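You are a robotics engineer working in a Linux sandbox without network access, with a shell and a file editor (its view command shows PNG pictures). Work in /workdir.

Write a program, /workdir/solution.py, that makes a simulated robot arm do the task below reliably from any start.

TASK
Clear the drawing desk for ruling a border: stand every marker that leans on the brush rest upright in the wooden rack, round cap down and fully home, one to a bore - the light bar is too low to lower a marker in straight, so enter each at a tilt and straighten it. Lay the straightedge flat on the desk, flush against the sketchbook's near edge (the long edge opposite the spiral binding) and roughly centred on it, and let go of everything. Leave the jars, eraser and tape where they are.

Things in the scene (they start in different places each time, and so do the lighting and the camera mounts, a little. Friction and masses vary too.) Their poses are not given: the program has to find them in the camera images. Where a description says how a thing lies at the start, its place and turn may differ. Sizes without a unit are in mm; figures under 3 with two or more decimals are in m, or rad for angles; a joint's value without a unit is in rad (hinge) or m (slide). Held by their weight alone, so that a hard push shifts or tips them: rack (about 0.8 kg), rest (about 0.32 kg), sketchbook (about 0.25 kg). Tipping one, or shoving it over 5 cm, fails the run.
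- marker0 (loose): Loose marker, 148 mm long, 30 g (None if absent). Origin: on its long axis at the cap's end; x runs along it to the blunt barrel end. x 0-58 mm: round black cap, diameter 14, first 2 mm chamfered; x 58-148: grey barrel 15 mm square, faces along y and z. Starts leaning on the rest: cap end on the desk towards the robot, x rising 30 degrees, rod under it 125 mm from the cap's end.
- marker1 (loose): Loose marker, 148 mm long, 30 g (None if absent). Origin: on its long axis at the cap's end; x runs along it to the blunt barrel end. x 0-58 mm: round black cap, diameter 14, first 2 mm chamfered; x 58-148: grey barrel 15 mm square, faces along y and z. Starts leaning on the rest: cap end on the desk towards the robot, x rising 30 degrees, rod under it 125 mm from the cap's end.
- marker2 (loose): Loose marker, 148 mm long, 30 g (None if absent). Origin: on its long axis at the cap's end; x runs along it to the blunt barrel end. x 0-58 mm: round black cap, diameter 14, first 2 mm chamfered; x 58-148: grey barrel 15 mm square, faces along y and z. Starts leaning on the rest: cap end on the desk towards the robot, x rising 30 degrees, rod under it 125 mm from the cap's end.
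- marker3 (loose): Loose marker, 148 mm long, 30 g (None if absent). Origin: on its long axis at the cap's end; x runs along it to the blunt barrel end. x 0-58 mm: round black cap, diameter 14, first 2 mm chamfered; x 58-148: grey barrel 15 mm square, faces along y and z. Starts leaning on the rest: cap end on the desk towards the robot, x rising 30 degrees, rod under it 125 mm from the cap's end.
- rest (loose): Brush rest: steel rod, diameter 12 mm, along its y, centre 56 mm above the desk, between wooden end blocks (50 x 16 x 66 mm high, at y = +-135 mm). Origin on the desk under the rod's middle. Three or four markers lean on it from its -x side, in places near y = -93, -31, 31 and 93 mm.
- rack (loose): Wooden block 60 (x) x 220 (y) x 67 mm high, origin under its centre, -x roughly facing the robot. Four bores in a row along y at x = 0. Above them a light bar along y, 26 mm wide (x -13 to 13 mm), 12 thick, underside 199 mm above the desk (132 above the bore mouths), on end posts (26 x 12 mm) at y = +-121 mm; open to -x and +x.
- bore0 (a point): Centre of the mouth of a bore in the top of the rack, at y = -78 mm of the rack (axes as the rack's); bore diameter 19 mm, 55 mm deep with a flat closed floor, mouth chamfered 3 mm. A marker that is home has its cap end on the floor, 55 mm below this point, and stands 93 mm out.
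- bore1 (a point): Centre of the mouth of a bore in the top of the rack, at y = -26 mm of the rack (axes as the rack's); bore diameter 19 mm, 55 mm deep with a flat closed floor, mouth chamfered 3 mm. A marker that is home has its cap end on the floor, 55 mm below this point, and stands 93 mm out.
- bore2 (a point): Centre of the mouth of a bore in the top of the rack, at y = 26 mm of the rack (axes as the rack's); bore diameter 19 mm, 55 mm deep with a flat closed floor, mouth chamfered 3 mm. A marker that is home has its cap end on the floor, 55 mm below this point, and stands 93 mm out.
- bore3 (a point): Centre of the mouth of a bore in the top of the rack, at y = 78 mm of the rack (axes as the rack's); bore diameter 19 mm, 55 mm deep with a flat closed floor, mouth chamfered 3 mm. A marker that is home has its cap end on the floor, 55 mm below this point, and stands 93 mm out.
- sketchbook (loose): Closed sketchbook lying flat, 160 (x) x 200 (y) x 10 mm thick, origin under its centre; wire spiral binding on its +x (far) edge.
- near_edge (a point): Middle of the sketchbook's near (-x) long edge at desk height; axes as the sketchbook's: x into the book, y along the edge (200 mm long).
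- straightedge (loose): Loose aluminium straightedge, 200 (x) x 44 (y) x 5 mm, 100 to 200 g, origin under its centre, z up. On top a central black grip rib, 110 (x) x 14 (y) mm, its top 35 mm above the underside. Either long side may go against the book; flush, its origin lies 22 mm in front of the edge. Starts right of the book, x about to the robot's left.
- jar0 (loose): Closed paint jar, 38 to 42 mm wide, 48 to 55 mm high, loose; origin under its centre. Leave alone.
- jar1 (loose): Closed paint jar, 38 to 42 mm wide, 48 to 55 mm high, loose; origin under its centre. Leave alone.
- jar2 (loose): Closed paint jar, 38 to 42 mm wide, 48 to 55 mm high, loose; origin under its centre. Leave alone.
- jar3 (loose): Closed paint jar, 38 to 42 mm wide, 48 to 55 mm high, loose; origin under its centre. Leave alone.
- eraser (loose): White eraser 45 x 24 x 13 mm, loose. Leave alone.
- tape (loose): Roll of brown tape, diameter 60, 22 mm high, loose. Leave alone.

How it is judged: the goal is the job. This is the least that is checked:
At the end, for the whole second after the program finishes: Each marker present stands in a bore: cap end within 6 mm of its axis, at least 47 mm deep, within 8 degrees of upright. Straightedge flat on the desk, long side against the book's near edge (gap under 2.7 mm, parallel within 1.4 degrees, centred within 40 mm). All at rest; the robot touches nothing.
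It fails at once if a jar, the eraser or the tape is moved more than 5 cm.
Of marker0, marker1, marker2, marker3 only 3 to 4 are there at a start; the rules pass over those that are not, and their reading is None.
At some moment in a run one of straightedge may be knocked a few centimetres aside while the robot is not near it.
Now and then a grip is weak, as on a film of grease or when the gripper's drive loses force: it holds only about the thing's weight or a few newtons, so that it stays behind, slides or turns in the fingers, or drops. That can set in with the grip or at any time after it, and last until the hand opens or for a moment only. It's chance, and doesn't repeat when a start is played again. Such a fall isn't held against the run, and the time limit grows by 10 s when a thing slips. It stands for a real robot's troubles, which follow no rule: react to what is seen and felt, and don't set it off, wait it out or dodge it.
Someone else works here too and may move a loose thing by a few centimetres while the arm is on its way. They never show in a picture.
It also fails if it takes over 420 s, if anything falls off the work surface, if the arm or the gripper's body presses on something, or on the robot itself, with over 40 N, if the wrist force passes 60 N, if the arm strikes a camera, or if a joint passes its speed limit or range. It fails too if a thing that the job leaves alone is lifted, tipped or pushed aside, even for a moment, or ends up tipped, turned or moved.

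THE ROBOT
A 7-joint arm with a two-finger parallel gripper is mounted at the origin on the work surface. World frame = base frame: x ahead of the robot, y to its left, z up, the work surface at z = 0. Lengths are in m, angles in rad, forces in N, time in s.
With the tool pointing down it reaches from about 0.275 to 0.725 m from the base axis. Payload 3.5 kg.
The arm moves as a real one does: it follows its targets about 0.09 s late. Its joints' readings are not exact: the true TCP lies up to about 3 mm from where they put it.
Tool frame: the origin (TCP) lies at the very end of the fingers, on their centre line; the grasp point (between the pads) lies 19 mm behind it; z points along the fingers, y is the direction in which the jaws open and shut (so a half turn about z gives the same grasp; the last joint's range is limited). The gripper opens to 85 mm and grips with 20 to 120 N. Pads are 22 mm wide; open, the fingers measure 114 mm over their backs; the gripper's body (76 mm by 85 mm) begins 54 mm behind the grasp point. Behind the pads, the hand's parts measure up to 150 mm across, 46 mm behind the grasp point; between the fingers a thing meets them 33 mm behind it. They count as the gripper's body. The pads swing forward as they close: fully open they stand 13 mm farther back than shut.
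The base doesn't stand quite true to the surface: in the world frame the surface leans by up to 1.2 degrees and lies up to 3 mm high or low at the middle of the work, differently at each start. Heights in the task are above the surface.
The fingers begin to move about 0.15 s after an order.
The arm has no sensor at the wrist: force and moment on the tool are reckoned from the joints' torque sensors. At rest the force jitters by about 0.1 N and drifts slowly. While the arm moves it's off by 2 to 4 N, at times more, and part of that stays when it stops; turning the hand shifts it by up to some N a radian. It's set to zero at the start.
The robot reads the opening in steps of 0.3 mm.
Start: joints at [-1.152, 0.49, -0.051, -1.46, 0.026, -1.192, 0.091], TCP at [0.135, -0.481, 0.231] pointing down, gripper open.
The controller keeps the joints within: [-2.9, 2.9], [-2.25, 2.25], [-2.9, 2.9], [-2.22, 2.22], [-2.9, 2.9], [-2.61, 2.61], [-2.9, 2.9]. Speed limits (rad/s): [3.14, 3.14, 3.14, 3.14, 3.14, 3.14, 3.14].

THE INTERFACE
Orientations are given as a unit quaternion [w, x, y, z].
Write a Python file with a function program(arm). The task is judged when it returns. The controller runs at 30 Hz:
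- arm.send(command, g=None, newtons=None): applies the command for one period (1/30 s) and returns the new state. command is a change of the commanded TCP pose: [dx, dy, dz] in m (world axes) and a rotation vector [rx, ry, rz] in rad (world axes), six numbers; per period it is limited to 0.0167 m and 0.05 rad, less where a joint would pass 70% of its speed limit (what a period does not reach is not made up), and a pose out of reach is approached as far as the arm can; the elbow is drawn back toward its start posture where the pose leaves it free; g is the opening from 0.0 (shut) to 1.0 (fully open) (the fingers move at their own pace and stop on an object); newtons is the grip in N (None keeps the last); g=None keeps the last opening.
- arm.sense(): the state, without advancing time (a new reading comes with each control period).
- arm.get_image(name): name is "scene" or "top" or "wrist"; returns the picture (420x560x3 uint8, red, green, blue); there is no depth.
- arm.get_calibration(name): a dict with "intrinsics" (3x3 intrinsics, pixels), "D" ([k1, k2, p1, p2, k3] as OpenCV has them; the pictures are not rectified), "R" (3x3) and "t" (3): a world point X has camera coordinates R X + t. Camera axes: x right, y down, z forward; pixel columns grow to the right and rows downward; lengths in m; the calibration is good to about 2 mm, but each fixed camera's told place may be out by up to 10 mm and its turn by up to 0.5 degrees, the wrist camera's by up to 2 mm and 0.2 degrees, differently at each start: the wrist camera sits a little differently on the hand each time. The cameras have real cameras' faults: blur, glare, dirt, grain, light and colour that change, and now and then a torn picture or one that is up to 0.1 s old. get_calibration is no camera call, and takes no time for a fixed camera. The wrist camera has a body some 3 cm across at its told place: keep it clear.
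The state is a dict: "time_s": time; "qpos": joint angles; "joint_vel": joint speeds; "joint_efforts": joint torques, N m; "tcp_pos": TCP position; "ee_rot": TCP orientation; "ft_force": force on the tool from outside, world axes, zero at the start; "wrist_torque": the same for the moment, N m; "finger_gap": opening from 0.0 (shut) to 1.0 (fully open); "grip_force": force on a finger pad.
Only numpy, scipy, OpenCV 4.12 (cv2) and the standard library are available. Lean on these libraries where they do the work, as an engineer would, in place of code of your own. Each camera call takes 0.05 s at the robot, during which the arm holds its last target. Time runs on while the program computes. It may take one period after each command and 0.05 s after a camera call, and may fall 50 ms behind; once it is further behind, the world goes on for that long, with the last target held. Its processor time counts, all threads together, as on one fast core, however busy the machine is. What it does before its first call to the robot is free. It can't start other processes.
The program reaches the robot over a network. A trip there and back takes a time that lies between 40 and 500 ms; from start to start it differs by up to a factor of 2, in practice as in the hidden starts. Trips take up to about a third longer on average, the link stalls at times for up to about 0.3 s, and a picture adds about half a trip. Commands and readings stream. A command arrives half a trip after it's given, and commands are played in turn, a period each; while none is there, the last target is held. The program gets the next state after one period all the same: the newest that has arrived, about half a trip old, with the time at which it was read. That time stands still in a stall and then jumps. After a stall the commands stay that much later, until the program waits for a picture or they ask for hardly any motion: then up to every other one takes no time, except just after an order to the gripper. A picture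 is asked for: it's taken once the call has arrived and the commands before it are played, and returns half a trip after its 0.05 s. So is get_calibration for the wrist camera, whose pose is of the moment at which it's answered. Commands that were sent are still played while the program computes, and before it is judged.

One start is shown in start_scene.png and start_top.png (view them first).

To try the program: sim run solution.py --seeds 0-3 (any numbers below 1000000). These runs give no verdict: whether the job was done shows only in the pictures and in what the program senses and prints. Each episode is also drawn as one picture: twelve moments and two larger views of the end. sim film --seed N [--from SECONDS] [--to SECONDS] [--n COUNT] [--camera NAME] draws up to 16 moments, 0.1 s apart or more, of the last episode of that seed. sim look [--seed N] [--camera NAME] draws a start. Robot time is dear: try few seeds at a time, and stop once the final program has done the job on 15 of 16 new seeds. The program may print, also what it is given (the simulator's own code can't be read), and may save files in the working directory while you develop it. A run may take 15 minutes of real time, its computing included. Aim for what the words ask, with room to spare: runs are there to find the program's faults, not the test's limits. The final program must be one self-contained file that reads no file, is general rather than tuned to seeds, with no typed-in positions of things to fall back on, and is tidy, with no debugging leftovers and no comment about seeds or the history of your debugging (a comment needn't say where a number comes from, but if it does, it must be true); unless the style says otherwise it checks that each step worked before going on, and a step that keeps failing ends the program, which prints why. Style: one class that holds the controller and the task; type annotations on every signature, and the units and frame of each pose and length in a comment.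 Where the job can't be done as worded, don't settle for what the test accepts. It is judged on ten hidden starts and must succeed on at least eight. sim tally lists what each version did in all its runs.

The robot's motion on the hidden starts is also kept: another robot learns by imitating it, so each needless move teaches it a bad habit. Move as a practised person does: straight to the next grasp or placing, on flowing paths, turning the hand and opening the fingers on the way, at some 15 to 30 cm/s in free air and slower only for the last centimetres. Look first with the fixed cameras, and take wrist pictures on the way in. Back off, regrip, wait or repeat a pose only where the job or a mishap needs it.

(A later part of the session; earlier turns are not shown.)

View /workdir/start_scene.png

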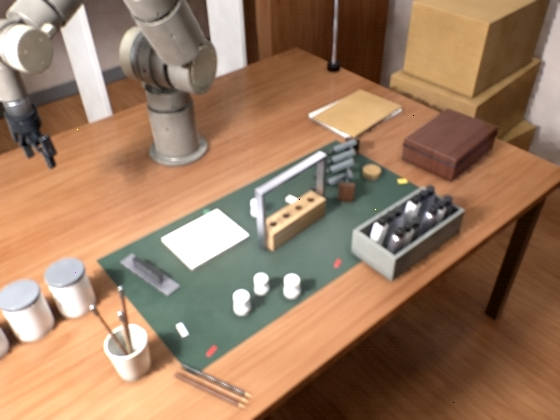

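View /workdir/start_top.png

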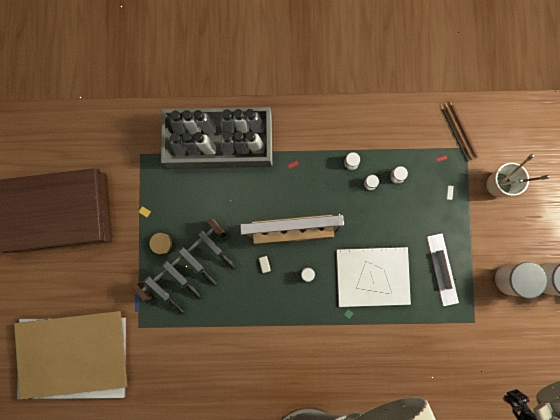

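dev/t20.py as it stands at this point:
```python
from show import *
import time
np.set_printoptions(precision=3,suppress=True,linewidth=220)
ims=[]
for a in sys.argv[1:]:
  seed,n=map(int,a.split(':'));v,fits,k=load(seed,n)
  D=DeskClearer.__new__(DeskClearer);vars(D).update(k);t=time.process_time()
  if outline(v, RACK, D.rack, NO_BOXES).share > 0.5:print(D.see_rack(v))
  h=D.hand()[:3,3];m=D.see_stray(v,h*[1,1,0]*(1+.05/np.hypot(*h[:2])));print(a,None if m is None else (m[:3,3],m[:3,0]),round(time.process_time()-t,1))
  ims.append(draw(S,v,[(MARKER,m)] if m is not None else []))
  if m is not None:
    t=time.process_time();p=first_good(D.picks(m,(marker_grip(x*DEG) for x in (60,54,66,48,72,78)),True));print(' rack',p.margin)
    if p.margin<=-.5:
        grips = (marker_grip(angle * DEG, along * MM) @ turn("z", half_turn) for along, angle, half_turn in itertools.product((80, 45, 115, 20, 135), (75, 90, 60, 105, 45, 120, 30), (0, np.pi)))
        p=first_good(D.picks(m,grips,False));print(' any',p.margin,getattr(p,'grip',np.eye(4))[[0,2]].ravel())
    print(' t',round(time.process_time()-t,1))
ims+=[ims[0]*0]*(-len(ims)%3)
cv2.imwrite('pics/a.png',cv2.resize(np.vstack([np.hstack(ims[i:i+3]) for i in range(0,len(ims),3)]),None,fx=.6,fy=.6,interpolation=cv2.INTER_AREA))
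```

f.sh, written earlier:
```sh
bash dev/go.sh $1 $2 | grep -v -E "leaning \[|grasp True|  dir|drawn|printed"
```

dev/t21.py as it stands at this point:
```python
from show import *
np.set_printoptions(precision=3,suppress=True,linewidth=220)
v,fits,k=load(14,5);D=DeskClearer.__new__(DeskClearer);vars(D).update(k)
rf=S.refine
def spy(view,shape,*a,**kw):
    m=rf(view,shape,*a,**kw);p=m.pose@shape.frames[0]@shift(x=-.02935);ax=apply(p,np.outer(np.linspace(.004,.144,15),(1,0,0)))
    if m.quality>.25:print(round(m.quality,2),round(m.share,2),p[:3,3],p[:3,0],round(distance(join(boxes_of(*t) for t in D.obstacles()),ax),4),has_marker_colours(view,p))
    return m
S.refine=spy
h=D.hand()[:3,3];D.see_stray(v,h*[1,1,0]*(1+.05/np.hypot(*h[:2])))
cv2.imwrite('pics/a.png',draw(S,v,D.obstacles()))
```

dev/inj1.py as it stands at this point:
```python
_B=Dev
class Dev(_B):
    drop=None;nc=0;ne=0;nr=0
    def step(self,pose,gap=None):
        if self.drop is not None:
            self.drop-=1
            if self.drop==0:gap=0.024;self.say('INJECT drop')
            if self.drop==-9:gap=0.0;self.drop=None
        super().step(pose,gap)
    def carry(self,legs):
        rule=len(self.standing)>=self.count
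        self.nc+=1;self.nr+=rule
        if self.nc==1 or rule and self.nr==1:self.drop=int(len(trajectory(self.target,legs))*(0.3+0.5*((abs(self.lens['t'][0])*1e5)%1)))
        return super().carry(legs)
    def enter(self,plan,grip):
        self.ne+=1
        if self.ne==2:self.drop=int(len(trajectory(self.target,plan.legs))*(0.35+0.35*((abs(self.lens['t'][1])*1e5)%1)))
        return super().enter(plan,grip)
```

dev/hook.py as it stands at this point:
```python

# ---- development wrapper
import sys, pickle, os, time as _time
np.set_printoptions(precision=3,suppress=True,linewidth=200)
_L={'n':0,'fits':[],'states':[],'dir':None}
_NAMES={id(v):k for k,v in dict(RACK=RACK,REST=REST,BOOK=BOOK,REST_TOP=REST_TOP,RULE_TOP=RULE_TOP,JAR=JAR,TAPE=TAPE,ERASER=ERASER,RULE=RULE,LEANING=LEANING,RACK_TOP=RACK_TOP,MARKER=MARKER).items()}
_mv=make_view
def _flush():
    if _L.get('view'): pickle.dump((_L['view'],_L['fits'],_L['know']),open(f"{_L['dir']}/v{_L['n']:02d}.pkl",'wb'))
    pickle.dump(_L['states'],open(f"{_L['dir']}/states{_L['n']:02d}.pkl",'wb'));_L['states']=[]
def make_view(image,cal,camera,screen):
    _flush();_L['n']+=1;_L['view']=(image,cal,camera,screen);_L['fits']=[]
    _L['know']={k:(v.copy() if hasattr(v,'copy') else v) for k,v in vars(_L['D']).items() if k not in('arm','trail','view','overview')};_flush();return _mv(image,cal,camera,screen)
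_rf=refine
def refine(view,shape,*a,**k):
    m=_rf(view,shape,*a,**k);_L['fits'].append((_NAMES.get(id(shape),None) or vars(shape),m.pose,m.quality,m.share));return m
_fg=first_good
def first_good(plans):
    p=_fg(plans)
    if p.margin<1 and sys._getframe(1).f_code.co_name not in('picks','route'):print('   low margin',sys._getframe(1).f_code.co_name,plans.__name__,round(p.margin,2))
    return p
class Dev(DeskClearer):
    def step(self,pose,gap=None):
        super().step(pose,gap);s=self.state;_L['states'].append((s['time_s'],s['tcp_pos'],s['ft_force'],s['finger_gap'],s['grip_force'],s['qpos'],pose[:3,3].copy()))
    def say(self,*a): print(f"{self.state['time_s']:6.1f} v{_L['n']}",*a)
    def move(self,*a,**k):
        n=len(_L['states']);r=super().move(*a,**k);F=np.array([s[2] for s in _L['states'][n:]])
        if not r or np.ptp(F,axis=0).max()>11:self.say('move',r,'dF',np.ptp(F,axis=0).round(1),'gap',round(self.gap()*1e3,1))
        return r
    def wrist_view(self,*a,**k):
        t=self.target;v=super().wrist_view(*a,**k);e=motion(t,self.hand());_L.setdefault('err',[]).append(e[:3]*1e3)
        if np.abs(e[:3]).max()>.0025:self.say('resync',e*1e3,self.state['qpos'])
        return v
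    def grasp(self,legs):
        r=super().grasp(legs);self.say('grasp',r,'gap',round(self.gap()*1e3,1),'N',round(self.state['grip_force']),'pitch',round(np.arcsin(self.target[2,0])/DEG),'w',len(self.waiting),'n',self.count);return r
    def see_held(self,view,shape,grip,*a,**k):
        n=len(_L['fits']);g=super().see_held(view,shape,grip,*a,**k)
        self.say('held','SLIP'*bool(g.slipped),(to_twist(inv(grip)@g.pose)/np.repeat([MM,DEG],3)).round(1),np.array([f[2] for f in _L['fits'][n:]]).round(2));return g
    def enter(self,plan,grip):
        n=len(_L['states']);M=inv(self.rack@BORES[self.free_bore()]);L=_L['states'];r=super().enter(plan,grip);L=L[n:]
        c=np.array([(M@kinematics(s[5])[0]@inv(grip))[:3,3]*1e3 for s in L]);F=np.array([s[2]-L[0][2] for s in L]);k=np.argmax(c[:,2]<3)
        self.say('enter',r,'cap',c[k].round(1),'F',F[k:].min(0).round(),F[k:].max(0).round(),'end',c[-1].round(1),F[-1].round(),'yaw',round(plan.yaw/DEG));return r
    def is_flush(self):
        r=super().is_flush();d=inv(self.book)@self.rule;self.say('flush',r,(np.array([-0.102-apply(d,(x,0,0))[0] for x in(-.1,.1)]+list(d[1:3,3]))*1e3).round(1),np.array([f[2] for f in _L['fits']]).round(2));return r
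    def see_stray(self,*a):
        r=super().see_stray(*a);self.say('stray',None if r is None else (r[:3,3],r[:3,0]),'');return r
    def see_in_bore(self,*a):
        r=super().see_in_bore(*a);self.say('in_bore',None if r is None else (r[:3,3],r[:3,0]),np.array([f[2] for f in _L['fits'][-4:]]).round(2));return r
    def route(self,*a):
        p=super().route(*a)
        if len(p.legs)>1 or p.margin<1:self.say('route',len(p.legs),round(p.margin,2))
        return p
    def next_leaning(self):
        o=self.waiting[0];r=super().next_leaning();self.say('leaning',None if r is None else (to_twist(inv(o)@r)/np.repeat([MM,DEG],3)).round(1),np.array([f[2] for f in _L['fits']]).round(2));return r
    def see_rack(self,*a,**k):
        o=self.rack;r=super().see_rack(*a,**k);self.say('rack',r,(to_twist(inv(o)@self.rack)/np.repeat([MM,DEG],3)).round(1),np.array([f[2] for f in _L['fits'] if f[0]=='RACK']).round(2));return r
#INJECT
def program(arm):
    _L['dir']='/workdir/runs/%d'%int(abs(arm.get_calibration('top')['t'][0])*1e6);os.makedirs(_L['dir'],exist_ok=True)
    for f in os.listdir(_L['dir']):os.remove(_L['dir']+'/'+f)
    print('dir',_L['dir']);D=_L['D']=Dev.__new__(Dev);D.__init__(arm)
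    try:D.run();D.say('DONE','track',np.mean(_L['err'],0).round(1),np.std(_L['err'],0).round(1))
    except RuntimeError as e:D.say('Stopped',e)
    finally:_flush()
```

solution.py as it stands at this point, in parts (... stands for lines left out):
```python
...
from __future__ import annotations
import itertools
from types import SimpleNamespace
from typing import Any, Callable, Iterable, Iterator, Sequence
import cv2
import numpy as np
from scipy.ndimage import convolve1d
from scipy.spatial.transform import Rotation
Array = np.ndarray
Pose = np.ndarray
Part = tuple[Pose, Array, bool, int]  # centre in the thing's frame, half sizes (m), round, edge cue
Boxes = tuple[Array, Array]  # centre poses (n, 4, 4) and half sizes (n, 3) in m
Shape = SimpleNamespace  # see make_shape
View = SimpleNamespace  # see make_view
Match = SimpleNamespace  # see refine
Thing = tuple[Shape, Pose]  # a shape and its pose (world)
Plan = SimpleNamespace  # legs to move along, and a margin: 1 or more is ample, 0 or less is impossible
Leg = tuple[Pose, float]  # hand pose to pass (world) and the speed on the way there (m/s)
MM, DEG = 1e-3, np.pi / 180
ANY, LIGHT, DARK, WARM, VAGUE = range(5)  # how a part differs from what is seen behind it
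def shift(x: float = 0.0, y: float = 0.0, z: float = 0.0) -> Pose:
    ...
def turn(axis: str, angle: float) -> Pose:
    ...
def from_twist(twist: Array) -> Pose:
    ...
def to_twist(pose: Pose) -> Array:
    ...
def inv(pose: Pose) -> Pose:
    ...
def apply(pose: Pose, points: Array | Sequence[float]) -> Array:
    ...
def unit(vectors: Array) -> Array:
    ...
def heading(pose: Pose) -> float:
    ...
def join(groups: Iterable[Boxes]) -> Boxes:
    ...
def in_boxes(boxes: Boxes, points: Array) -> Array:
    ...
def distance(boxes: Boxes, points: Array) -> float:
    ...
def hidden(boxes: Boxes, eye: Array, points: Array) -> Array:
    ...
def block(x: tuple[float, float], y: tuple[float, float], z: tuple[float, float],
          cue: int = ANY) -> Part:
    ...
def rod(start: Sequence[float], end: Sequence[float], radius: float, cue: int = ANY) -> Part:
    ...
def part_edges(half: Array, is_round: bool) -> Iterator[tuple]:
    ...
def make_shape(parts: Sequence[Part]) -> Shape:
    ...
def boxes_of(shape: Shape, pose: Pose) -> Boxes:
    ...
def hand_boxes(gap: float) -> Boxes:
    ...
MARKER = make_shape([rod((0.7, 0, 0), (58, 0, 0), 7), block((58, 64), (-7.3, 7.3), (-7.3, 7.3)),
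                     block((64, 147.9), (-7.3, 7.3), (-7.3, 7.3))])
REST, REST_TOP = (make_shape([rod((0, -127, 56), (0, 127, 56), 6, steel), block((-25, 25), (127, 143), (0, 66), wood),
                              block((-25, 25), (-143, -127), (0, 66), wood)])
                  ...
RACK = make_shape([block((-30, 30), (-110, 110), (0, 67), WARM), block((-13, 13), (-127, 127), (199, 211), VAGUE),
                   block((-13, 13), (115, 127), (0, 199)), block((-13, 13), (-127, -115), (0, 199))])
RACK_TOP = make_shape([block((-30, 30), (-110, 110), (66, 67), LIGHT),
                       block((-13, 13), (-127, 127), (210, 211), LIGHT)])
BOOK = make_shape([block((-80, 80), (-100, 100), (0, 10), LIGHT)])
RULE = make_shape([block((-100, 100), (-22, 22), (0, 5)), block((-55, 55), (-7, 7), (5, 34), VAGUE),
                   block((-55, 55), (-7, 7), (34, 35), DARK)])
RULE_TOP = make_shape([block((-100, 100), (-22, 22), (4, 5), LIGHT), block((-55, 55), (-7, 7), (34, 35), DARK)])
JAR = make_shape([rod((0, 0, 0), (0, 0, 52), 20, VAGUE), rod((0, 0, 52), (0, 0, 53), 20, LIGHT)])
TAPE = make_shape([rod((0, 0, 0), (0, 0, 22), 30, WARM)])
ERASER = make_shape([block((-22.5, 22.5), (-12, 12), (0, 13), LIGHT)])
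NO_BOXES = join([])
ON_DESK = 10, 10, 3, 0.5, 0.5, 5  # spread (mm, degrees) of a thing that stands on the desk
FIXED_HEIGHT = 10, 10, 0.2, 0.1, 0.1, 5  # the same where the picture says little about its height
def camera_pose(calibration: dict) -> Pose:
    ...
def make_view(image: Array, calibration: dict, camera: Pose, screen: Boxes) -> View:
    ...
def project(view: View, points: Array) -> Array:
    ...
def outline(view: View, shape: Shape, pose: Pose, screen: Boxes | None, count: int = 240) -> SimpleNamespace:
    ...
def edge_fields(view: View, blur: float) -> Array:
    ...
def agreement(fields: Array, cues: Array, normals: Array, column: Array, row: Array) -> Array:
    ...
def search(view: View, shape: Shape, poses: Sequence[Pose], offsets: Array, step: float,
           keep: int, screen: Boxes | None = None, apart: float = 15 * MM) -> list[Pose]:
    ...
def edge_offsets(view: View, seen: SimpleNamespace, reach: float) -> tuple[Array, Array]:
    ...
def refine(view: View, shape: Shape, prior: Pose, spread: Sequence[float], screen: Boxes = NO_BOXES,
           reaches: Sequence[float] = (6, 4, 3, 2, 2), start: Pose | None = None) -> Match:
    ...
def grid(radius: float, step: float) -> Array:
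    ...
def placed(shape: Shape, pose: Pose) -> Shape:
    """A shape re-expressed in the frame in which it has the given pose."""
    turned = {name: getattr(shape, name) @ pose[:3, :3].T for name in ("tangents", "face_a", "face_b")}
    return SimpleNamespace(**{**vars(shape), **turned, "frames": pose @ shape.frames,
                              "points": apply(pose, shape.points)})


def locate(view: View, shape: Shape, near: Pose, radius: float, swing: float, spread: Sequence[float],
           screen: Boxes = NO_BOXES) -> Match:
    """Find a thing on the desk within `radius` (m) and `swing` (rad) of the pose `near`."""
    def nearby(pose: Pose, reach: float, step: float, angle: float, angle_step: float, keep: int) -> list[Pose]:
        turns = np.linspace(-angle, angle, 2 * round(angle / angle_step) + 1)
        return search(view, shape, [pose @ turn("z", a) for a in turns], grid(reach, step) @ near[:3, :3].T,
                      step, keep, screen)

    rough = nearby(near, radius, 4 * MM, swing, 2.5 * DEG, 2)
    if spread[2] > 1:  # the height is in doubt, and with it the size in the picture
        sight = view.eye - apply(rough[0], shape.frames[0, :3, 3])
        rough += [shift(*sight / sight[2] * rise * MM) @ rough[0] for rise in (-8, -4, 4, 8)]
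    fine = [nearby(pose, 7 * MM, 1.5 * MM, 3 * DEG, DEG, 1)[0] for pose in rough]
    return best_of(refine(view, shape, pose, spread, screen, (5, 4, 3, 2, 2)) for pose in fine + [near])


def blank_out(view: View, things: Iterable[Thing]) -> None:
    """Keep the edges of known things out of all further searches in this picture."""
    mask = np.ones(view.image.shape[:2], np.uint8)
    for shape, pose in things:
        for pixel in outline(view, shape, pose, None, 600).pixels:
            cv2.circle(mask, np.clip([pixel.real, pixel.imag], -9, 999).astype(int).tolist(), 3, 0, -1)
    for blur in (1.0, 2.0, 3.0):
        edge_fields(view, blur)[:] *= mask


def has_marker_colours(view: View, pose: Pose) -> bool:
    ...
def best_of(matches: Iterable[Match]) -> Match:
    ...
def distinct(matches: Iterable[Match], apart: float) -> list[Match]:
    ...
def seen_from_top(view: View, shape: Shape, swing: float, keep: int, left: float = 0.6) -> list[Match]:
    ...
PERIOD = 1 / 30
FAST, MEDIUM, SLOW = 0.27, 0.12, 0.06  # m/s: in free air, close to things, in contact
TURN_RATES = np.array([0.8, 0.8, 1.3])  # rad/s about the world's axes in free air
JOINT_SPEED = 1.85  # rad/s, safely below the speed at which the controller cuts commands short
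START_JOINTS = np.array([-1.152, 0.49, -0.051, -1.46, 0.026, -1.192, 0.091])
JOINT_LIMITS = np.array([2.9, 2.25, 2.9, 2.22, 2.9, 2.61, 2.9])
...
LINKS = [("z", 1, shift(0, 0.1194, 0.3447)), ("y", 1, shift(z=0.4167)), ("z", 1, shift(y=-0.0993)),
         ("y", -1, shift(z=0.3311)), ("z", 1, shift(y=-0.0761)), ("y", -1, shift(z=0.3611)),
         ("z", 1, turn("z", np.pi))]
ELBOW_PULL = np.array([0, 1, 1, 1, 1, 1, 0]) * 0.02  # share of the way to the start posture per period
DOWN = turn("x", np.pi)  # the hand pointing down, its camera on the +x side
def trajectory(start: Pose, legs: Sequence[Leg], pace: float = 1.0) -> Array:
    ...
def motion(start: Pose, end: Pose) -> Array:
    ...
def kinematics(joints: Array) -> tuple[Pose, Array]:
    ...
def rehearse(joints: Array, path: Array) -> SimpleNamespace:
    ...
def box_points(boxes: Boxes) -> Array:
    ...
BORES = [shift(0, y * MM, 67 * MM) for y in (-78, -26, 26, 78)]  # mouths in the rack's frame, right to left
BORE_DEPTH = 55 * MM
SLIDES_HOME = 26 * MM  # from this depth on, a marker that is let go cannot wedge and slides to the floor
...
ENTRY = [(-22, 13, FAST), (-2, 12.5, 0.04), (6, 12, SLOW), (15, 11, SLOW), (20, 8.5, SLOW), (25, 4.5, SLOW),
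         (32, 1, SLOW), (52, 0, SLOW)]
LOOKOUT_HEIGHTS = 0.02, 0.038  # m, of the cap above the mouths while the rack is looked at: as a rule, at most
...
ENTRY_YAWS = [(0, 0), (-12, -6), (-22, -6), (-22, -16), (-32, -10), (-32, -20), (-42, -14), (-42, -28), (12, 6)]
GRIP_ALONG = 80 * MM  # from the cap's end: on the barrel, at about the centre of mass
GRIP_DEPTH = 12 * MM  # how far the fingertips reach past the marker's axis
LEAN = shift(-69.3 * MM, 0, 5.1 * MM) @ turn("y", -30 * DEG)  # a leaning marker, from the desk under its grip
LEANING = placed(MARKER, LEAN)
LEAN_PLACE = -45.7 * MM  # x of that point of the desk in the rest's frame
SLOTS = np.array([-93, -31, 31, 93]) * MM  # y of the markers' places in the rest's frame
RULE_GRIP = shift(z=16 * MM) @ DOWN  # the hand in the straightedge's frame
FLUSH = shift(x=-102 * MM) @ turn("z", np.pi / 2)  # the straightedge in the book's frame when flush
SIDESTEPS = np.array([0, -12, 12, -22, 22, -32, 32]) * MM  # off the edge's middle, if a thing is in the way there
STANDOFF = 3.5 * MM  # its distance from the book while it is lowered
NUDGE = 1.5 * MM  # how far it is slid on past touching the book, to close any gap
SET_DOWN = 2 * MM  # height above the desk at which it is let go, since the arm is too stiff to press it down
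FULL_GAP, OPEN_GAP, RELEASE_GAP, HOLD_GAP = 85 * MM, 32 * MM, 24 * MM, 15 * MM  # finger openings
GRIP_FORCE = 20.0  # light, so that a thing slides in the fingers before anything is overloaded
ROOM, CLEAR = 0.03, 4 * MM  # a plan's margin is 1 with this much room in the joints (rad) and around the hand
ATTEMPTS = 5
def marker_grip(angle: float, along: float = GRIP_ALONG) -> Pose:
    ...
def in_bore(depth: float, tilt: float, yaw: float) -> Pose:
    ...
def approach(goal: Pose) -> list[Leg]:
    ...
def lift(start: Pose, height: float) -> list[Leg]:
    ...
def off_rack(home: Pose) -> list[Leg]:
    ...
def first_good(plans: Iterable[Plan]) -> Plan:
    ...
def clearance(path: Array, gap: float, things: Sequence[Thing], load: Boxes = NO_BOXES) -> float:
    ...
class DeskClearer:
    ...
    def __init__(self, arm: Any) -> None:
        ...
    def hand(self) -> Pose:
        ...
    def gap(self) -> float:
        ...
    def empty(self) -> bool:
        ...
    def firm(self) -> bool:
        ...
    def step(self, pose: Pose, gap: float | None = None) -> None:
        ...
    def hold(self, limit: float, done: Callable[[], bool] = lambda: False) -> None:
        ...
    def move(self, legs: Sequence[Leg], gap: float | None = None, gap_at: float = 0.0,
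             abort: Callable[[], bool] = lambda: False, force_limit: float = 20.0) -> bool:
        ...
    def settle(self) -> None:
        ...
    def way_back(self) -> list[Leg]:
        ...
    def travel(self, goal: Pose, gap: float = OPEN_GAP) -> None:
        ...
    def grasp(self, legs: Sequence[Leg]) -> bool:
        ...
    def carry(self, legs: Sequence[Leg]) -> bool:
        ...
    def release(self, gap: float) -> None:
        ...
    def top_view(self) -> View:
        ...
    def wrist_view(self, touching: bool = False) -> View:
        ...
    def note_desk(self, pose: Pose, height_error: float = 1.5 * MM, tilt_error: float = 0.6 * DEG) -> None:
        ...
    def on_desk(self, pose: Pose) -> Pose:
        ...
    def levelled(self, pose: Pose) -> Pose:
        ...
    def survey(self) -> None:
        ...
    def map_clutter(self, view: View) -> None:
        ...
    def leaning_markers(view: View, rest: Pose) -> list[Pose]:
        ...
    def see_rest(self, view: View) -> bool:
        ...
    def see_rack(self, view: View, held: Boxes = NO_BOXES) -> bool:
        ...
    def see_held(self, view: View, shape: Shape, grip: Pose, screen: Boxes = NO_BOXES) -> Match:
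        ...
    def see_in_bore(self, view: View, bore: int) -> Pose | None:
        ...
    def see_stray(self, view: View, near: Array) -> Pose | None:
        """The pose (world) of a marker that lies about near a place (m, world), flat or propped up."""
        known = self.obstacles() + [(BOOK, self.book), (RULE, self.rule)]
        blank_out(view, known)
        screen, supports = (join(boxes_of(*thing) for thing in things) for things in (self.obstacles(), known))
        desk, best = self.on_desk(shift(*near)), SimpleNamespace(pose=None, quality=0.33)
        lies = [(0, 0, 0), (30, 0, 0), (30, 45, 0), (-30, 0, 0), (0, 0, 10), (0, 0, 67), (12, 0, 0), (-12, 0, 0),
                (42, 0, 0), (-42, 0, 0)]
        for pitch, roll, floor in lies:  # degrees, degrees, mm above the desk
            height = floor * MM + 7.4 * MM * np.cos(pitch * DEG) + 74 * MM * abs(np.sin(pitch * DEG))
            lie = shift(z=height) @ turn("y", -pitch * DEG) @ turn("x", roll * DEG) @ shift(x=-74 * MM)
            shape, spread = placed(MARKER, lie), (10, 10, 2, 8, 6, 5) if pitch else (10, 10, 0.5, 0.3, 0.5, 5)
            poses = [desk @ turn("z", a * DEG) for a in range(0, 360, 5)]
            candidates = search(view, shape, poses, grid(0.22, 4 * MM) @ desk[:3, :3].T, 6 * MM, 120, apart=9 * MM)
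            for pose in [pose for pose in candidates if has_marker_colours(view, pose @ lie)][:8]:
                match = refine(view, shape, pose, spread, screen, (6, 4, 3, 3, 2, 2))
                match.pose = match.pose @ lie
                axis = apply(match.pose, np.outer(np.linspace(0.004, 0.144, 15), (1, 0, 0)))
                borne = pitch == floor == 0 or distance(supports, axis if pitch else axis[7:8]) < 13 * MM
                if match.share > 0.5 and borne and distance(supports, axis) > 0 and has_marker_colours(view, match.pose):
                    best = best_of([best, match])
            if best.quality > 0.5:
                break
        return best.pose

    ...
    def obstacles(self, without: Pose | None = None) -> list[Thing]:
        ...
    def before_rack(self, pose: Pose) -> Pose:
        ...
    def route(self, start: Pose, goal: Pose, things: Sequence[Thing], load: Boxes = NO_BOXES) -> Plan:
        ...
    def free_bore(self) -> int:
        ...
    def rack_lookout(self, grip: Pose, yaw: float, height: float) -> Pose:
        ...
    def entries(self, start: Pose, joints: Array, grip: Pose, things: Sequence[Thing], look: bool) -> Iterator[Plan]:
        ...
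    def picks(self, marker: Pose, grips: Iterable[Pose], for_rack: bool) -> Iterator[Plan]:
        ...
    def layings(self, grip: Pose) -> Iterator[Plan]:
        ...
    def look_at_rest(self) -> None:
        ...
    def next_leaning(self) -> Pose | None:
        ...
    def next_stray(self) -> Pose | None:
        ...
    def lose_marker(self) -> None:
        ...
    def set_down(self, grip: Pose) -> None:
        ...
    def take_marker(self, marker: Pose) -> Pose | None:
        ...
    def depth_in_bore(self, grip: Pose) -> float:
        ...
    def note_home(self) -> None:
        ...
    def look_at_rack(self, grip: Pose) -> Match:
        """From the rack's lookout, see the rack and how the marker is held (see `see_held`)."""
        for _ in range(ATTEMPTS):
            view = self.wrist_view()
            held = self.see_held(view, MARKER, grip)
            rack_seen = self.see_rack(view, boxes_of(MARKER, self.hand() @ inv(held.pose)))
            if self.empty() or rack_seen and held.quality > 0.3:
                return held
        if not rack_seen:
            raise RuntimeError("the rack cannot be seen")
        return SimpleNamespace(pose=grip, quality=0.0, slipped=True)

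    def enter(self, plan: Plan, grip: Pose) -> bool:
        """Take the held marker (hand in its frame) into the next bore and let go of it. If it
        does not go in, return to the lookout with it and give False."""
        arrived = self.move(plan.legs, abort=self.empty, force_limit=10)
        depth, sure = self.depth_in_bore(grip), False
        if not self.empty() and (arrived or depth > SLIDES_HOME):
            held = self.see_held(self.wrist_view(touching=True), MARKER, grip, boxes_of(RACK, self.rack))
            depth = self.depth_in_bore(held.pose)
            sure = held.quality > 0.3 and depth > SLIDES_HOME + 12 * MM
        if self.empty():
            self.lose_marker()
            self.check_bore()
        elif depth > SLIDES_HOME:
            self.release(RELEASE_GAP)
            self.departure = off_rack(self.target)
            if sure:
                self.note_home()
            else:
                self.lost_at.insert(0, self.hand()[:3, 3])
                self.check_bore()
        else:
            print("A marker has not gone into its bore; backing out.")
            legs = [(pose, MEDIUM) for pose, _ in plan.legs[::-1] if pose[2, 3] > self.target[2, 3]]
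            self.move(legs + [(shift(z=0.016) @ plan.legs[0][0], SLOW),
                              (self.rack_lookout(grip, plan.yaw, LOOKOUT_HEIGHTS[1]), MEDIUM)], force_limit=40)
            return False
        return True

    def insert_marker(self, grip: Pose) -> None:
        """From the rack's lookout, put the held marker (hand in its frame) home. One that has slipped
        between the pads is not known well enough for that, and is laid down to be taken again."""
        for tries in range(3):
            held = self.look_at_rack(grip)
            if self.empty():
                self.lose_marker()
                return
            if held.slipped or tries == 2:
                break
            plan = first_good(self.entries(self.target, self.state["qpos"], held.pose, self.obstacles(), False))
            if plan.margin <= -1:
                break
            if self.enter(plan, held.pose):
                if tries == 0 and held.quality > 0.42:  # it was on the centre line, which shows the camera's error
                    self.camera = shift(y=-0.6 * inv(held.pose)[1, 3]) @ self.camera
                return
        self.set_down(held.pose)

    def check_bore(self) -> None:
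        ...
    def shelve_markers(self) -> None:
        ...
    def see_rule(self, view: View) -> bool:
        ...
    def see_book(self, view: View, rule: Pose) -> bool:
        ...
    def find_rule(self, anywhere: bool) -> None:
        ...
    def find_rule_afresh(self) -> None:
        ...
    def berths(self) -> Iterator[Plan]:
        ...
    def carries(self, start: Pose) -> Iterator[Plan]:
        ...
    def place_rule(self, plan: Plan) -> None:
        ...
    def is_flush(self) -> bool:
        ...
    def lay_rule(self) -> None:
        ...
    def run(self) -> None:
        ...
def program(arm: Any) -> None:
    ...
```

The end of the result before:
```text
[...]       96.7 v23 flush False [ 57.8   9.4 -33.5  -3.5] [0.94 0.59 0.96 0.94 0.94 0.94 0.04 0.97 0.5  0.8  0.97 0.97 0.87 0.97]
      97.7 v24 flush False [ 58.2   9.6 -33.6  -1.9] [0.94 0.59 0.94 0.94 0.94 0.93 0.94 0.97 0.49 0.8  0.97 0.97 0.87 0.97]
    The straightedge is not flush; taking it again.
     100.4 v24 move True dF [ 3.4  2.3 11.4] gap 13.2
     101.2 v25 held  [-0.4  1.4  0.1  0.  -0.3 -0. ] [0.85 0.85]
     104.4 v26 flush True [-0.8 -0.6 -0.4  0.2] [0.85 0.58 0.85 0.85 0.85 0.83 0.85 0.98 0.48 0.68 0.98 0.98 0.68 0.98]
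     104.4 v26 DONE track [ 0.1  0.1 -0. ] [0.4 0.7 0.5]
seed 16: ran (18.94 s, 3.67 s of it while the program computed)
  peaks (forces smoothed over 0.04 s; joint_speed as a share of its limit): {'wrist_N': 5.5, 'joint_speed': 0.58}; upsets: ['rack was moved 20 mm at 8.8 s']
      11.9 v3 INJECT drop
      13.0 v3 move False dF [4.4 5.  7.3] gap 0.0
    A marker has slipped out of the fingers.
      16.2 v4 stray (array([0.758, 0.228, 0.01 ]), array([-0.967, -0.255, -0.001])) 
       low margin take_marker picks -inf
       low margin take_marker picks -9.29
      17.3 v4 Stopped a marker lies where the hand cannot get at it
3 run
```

```bash
cd /workdir && export OMP_NUM_THREADS=1 OPENBLAS_NUM_THREADS=1; sed -i 's/load(14,5)/load(16,4)/; s/^S.refine=spy/D.see_rack(v);S.refine=spy/; s/D.see_stray(v,h\(.*\))$/m=D.see_stray(v,h\1)/; s/draw(S,v,D.obstacles())/draw(S,v,[(MARKER,m),(RACK,D.rack)])/' dev/t21.py; python3 dev/t21.py
```

View /workdir/pics/a.png

```text
0.39 1.0 [0.552 0.18  0.009] [ 0.979  0.206 -0.   ] 0.0273 True
0.45 1.0 [0.564 0.176 0.01 ] [0.882 0.011 0.471] 0.0109 True
0.48 1.0 [0.554 0.172 0.012] [0.898 0.026 0.439] 0.011 True
0.53 0.85 [0.732 0.225 0.005] [-0.702 -0.466  0.538] 0.0186 True
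0.31 1.0 [0.559 0.177 0.019] [0.98  0.201 0.   ] 0.021 True
0.44 1.0 [0.545 0.166 0.019] [ 0.967  0.256 -0.   ] 0.0277 True
0.3 0.94 [0.568 0.138 0.077] [ 0.947  0.322 -0.   ] 0.0012 True
0.27 0.77 [0.749 0.194 0.077] [-0.968 -0.252  0.   ] -0.0011 True
0.57 1.0 [0.553 0.172 0.011] [0.969 0.176 0.173] 0.018 True
```

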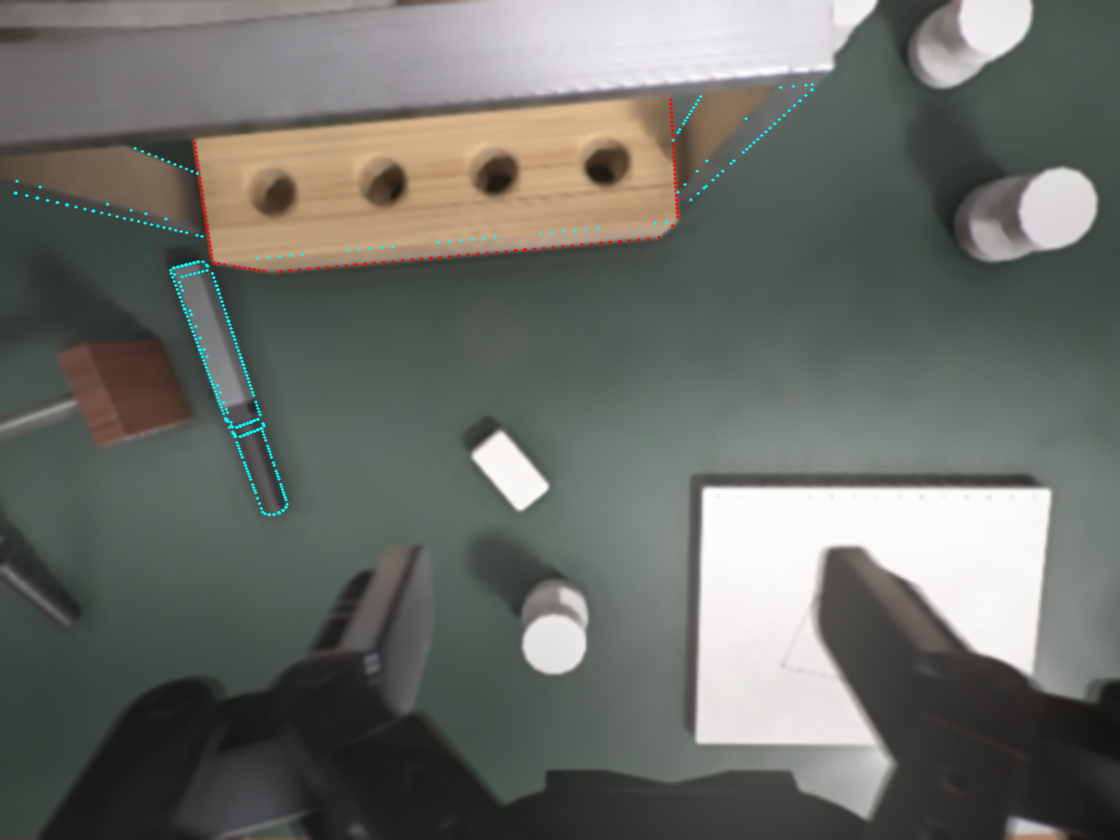

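```bash
cd /workdir && export OMP_NUM_THREADS=1 OPENBLAS_NUM_THREADS=1; cat > dev/e38.py <<'E'
exec(open('dev/ed.py').read())
between("def locate(","def blank_out",'''def search_near(view: View, shape: Shape, near: Pose, screen: Boxes, radius: float = 7 * MM, step: float = 1.5 * MM,
                swing: float = 3 * DEG, swing_step: float = DEG, keep: int = 1) -> list[Pose]:
    """The best poses (world) in the plane of `near`, within `radius` (m) and `swing` (rad) of it."""
    poses = [near @ turn("z", a) for a in np.linspace(-swing, swing, 2 * round(swing / swing_step) + 1)]
    return search(view, shape, poses, grid(radius, step) @ near[:3, :3].T, step, keep, screen)


def locate(view: View, shape: Shape, near: Pose, radius: float, swing: float, spread: Sequence[float],
           screen: Boxes = NO_BOXES) -> Match:
    """Find a thing on the desk within `radius` (m) and `swing` (rad) of the pose `near`."""
    rough = search_near(view, shape, near, screen, radius, 4 * MM, swing, 2.5 * DEG, 2)
    if spread[2] > 1:  # the height is in doubt, and with it the size in the picture
        sight = view.eye - apply(rough[0], shape.frames[0, :3, 3])
        rough += [shift(*sight / sight[2] * rise * MM) @ rough[0] for rise in (-8, -4, 4, 8)]
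    fine = [search_near(view, shape, pose, screen)[0] for pose in rough]
    return best_of(refine(view, shape, pose, spread, screen, (5, 4, 3, 2, 2)) for pose in fine + [near])


''')
rep("                match = refine(view, shape, pose, spread, screen, (6, 4, 3, 3, 2, 2))\n","                match = refine(view, shape, search_near(view, shape, pose, screen, 9 * MM, swing=4 * DEG)[0], spread, screen)\n")
rep("if has_marker_colours(view, pose @ lie)][:8]","if has_marker_colours(view, pose @ lie)][:6]")
between("    def enter(","    def insert_marker",'''    def enter(self, plan: Plan, grip: Pose) -> bool:
        """Take the held marker (hand in its frame) into the next bore and let go of it. If it
        does not go in, return to the lookout with it and give False."""
        arrived = self.move(plan.legs, abort=self.empty, force_limit=10)
        if not arrived:  # the commands run ahead of the arm: return to where it felt the trouble
            self.move([(shift(z=2 * MM) @ self.hand(), MEDIUM)], force_limit=60)
        held = self.see_held(self.wrist_view(touching=True), MARKER, grip, boxes_of(RACK, self.rack))
        depth = self.depth_in_bore(held.pose)
        if self.empty():
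            self.lose_marker()
            self.check_bore()
        elif depth > SLIDES_HOME:
            self.release(RELEASE_GAP)
            self.departure = off_rack(self.target)
            if held.quality > 0.3 and depth > SLIDES_HOME + 12 * MM:
                self.note_home()
            else:
                self.lost_at.insert(0, self.hand()[:3, 3])
                self.check_bore()
        else:
            print("A marker has not gone into its bore; backing out.")
            top = plan.legs[0][0]
            sunk = (top @ inv(grip) - top @ inv(held.pose))[2, 3] if held.quality > 0.3 else 0.03
            rise = shift(z=0.014 + max(0.0, sunk))  # so that the cap is well out of the bore before it goes sideways
            legs = [(pose, MEDIUM) for pose, _ in plan.legs[::-1] if pose[2, 3] > self.target[2, 3]]
            lookout = self.rack_lookout(grip, plan.yaw, LOOKOUT_HEIGHTS[0])
            self.move(legs + [(rise @ top, SLOW), (rise @ lookout, MEDIUM)], force_limit=25)
            return False
        return True

''')
rep("if self.empty() or rack_seen and held.quality > 0.3:","if self.empty() or held.slipped or rack_seen and held.quality > 0.3:")
save()
E
python3 dev/e38.py; python3 dev/t20.py 14:4 15:5 16:4 0:8 3:5 6:9; sed -i 's/self.ne==2/self.ne in(1,3)/' dev/inj1.py; sed -i "s/if len(p.legs)>1 or p.margin<1:self.say('route'/if p.margin<1 and sys._getframe(1).f_code.co_name=='travel':self.say('route'/" dev/hook.py; bash dev/f.sh 16-17 dev/inj1.py | cut -c1-170 | grep -v "rack True"
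```

```text
True
14:4 (array([0.399, 0.16 , 0.003]), array([ 0.846, -0.061,  0.53 ])) 8.8
 rack 2.3692761999657956
 t 0.1
True
15:5 (array([ 0.568,  0.087, -0.   ]), array([ 0.699, -0.4  ,  0.593])) 9.3
 rack -inf
 any 3.2790209785853532 [ 0.966  0.    -0.259  0.042 -0.259  0.    -0.966 -0.012]
 t 0.2
True
16:4 (array([0.552, 0.173, 0.009]), array([ 0.966,  0.259, -0.   ])) 1.1
 rack -inf
 any 2.160346541394683 [ 0.966 -0.     0.259  0.046  0.259  0.    -0.966 -0.002]
 t 0.1
0:8 (array([0.357, 0.092, 0.006]), array([ 0.486,  0.874, -0.   ])) 1.0
 rack 2.709060177055189
 t 0.1
3:5 (array([0.286, 0.028, 0.004]), array([1.   , 0.009, 0.014])) 1.0
 rack 2.96269958425201
 t 0.1
6:9 (array([0.423, 0.099, 0.011]), array([ 0.478,  0.879, -0.005])) 1.0
 rack 2.283891715338967
 t 0.1
seed 16: ran (124.65 s, 10.8 s of it while the program computed)
  peaks (forces smoothed over 0.04 s; joint_speed as a share of its limit): {'wrist_N': 27.46, 'joint_speed': 0.58}; upsets: ['rack was moved 20 mm at 9.8 s']
      13.0 v4 INJECT drop
      14.1 v4 move False dF [4.2 4.1 7.8] gap 0.0
    A marker has slipped out of the fingers.
      17.3 v5 stray (array([0.562, 0.147, 0.01 ]), array([0.964, 0.265, 0.001])) 
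       low margin take_marker picks -inf
    Laying a marker down for a new grip.
      26.9 v6 stray (array([0.371, 0.151, 0.01 ]), array([0.931, 0.365, 0.001])) 
      31.1 v6 move False dF [1.9 2.  3.4] gap 14.7
    The grip has gone weak; taking hold again.
      37.5 v7 held  [ 0.5  0.6  0.  -0.  -0.4 -0. ] [0.53 0.62]
      39.5 v7 INJECT drop
      41.1 v8 resync [  5.105  -0.261   6.262  -0.078 -15.487   0.292] [ 0.062  0.92  -0.036 -1.954 -0.049  0.793  0.036]
      41.1 v8 held SLIP [ 10.7  -1.7 -13.4   0.   -4.5   0. ] [0.25 0.35 0.63 0.57 0.52 0.51]
    A marker has not gone into its bore; backing out.
      43.4 v8 move True dF [ 5.4  2.6 22.7] gap 14.4
      43.4 v8 enter False cap [0.3 0.7 1.9] F [-2.  0. -0.] [0. 2. 3.] end [ -0.5  -0.1 -37.4] [-1.  1.  2.] yaw 0
      44.2 v9 held SLIP [10.2  0.7 -1.5 -0.  -1.3  0. ] [0.28 0.28 0.43 0.56 0.59 0.41]
    Laying a marker down for a new grip.
      51.0 v10 stray (array([0.365, 0.122, 0.01 ]), array([0.953, 0.304, 0.001])) 
      58.6 v11 held  [ 0.3  0.4  0.2 -0.1 -0.2 -0. ] [0.63 0.63]
      62.1 v12 held  [ 0.   0.3 -0.  -0.  -0.3  0. ] [0.67 0.67]
      62.3 v12 enter True cap [0.2 0.6 1.7] F [-2. -1.  1.] [1. 2. 3.] end [  0.    0.5 -40.5] [-1.  1.  1.] yaw 0
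      70.3 v14 held  [ 0.9  0.5  0.2 -0.1 -0.3 -0. ] [0.57 0.59]
      72.2 v14 INJECT drop
      73.7 v15 resync [ 2.959 -0.318  3.379 -0.605 -9.291 -0.371] [ 0.18   0.931 -0.02  -1.903  0.143  0.744 -0.048]
      73.7 v15 held  [ 2.3  0.5 -2.2  0.1  0.2  0.1] [0.24 0.49 0.63 0.55 0.7  0.7  0.56]
      74.1 v15 enter True cap [0.2 0.2 2.6] F [-2. -0. -0.] [4. 2. 4.] end [  0.3  -0.1 -39. ] [ 0. -0.  1.] yaw 0
      76.8 v15 move True dF [10.5  6.6 22.7] gap 31.9
      82.6 v17 held  [ 0.9  0.   0.2 -0.  -0.3  0. ] [0.61 0.61]
      86.2 v18 held  [ 0.1 -0.2 -0.3 -0.  -0.4 -0. ] [0.56 0.56]
      86.4 v18 enter True cap [0.  0.1 2. ] F [-0. -0. -1.] [4. 3. 4.] end [ -0.1  -0.5 -39.2] [1. 0. 0.] yaw 0
      93.6 v20 INJECT drop
      94.7 v20 move False dF [ 3.9  8.2 17. ] gap 0.0
      97.1 v21 flush False [70.8 68.4 60.9  6.9] [0.45 0.26 0.47 0.45 0.43 0.44 0.21 0.87 0.45 0.66 0.88 0.89 0.88 0.87]
      98.2 v22 flush False [71.  68.4 72.9  6.6] [0.49 0.45 0.49 0.5  0.49 0.51 0.47 0.91 0.47 0.69 0.92 0.92 0.92 0.91]
    The straightedge is not flush; taking it again.
     100.6 v22 grasp False gap 0.0 N 0 pitch 1 w 0 n 3
     103.2 v23 flush False [74.8 72.1 41.5 20.2] [0.41 0.39 0.32 0.41 0.43 0.41 0.3  0.98 0.59 0.98 0.98 0.97 0.97 0.98]
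     104.2 v24 flush False [74.9 72.2 34.2 20.2] [0.14 0.34 0.25 0.16 0.18 0.33 0.41 0.98 0.65 0.98 0.98 0.97 0.97 0.8 ]
    The straightedge is not flush; taking it again.
     106.4 v24 grasp False gap 0.0 N 0 pitch 1 w 0 n 3
    The straightedge is not flush; taking it again.
     118.7 v28 move True dF [ 2.8  3.9 13.5] gap 13.2
     119.6 v29 held  [ 0.5  0.2 -0.3  0.  -0.1 -0.1] [0.9 0.9]
     122.9 v30 flush True [-0.2 -0.3  0.1 -0.2] [0.83 0.53 0.82 0.82 0.82 0.7  0.38 0.98 0.59 0.63 0.97 0.98 0.62 0.98]
     122.9 v30 DONE track [0.4 0.1 0.4] [1.1 0.4 1.4]
seed 17: ran (109.62 s, 32.62 s of it while the program computed)
  peaks (forces smoothed over 0.04 s; joint_speed as a share of its limit): {'wrist_N': 34.82, 'joint_speed': 0.6}; upsets: ['straightedge knocked at 21.6 s']
      10.7 v3 INJECT drop
      11.6 v3 move False dF [5.1 3.9 7.2] gap 0.0
    A marker has slipped out of the fingers.
      14.1 v4 stray None 
      24.5 v5 stray None 
      34.4 v6 stray (array([0.524, 0.106, 0.013]), array([0.77 , 0.   , 0.638])) 
       low margin take_marker picks -inf
    Laying a marker down for a new grip.
      52.0 v7 stray (array([0.342, 0.115, 0.011]), array([0.982, 0.19 , 0.008])) 
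      59.4 v8 held  [ 0.4  0.9 -1.3 -0.  -1.8 -0. ] [0.49 0.48 0.62 0.53 0.62 0.62 0.55]
      61.2 v8 INJECT drop
      62.1 v8 move False dF [ 7.9  2.8 17.4] gap 13.5
      62.7 v8 move True dF [ 8.5  2.2 28.1] gap 13.2
      63.2 v9 held SLIP [  5.   -1.5 -16.1  -0.    9.   -0. ] [0.15 0.11 0.59 0.45 0.52 0.38]
      63.6 v9 enter True cap [0.5 1.3 2.4] F [-10.  -3.  -2.] [ 1. -0. 26.] end [  1.   -0.3 -40.5] [-1. -1. -1.] yaw 0
      70.6 v11 held  [ 0.   0.2  0.1  0.  -0.2  0.1] [0.63 0.63]
      73.8 v12 held  [-0.1  0.1  0.3 -0.1 -0.5 -0. ] [0.68 0.68]
      74.1 v12 enter True cap [0.1 0.3 2.4] F [-2. -2.  0.] [3. 1. 3.] end [  0.4   0.5 -44.6] [ 0. -0.  2.] yaw 0
      81.1 v14 held  [ 1.3  0.   0.3  0.1 -0.1  0.1] [0.67 0.67]
      82.8 v14 INJECT drop
      83.8 v14 move False dF [ 9.   3.4 16. ] gap 14.4
      84.4 v14 move True dF [12.2  2.4 28.2] gap 14.4
      84.9 v15 held SLIP [  7.5  -0.1 -13.3   0.   -2.3   0. ] [ 0.19  0.31  0.51  0.09  0.52 -0.04]
      85.2 v15 enter True cap [0.1 0.1 2.8] F [-11.  -1.  -2.] [ 2.  2. 36.] end [  1.4  -1.3 -40. ] [ 2.  0. -1.] yaw 0
      92.1 v17 INJECT drop
    The straightedge is not flush; taking it again.
     104.0 v22 move True dF [ 3.7  4.8 13.1] gap 13.2
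     104.7 v23 held  [-0.3  0.3 -0.1  0.  -0.1 -0.1] [0.87 0.87]
     108.0 v24 flush True [-1.  -0.6  0.4  0.4] [0.86 0.5  0.86 0.86 0.86 0.85 0.64 0.98 0.61 0.79 0.98 0.81 0.66 0.84]
     108.0 v24 DONE track [0.1 0.1 0. ] [0.3 0.6 0.5]
2 run
```

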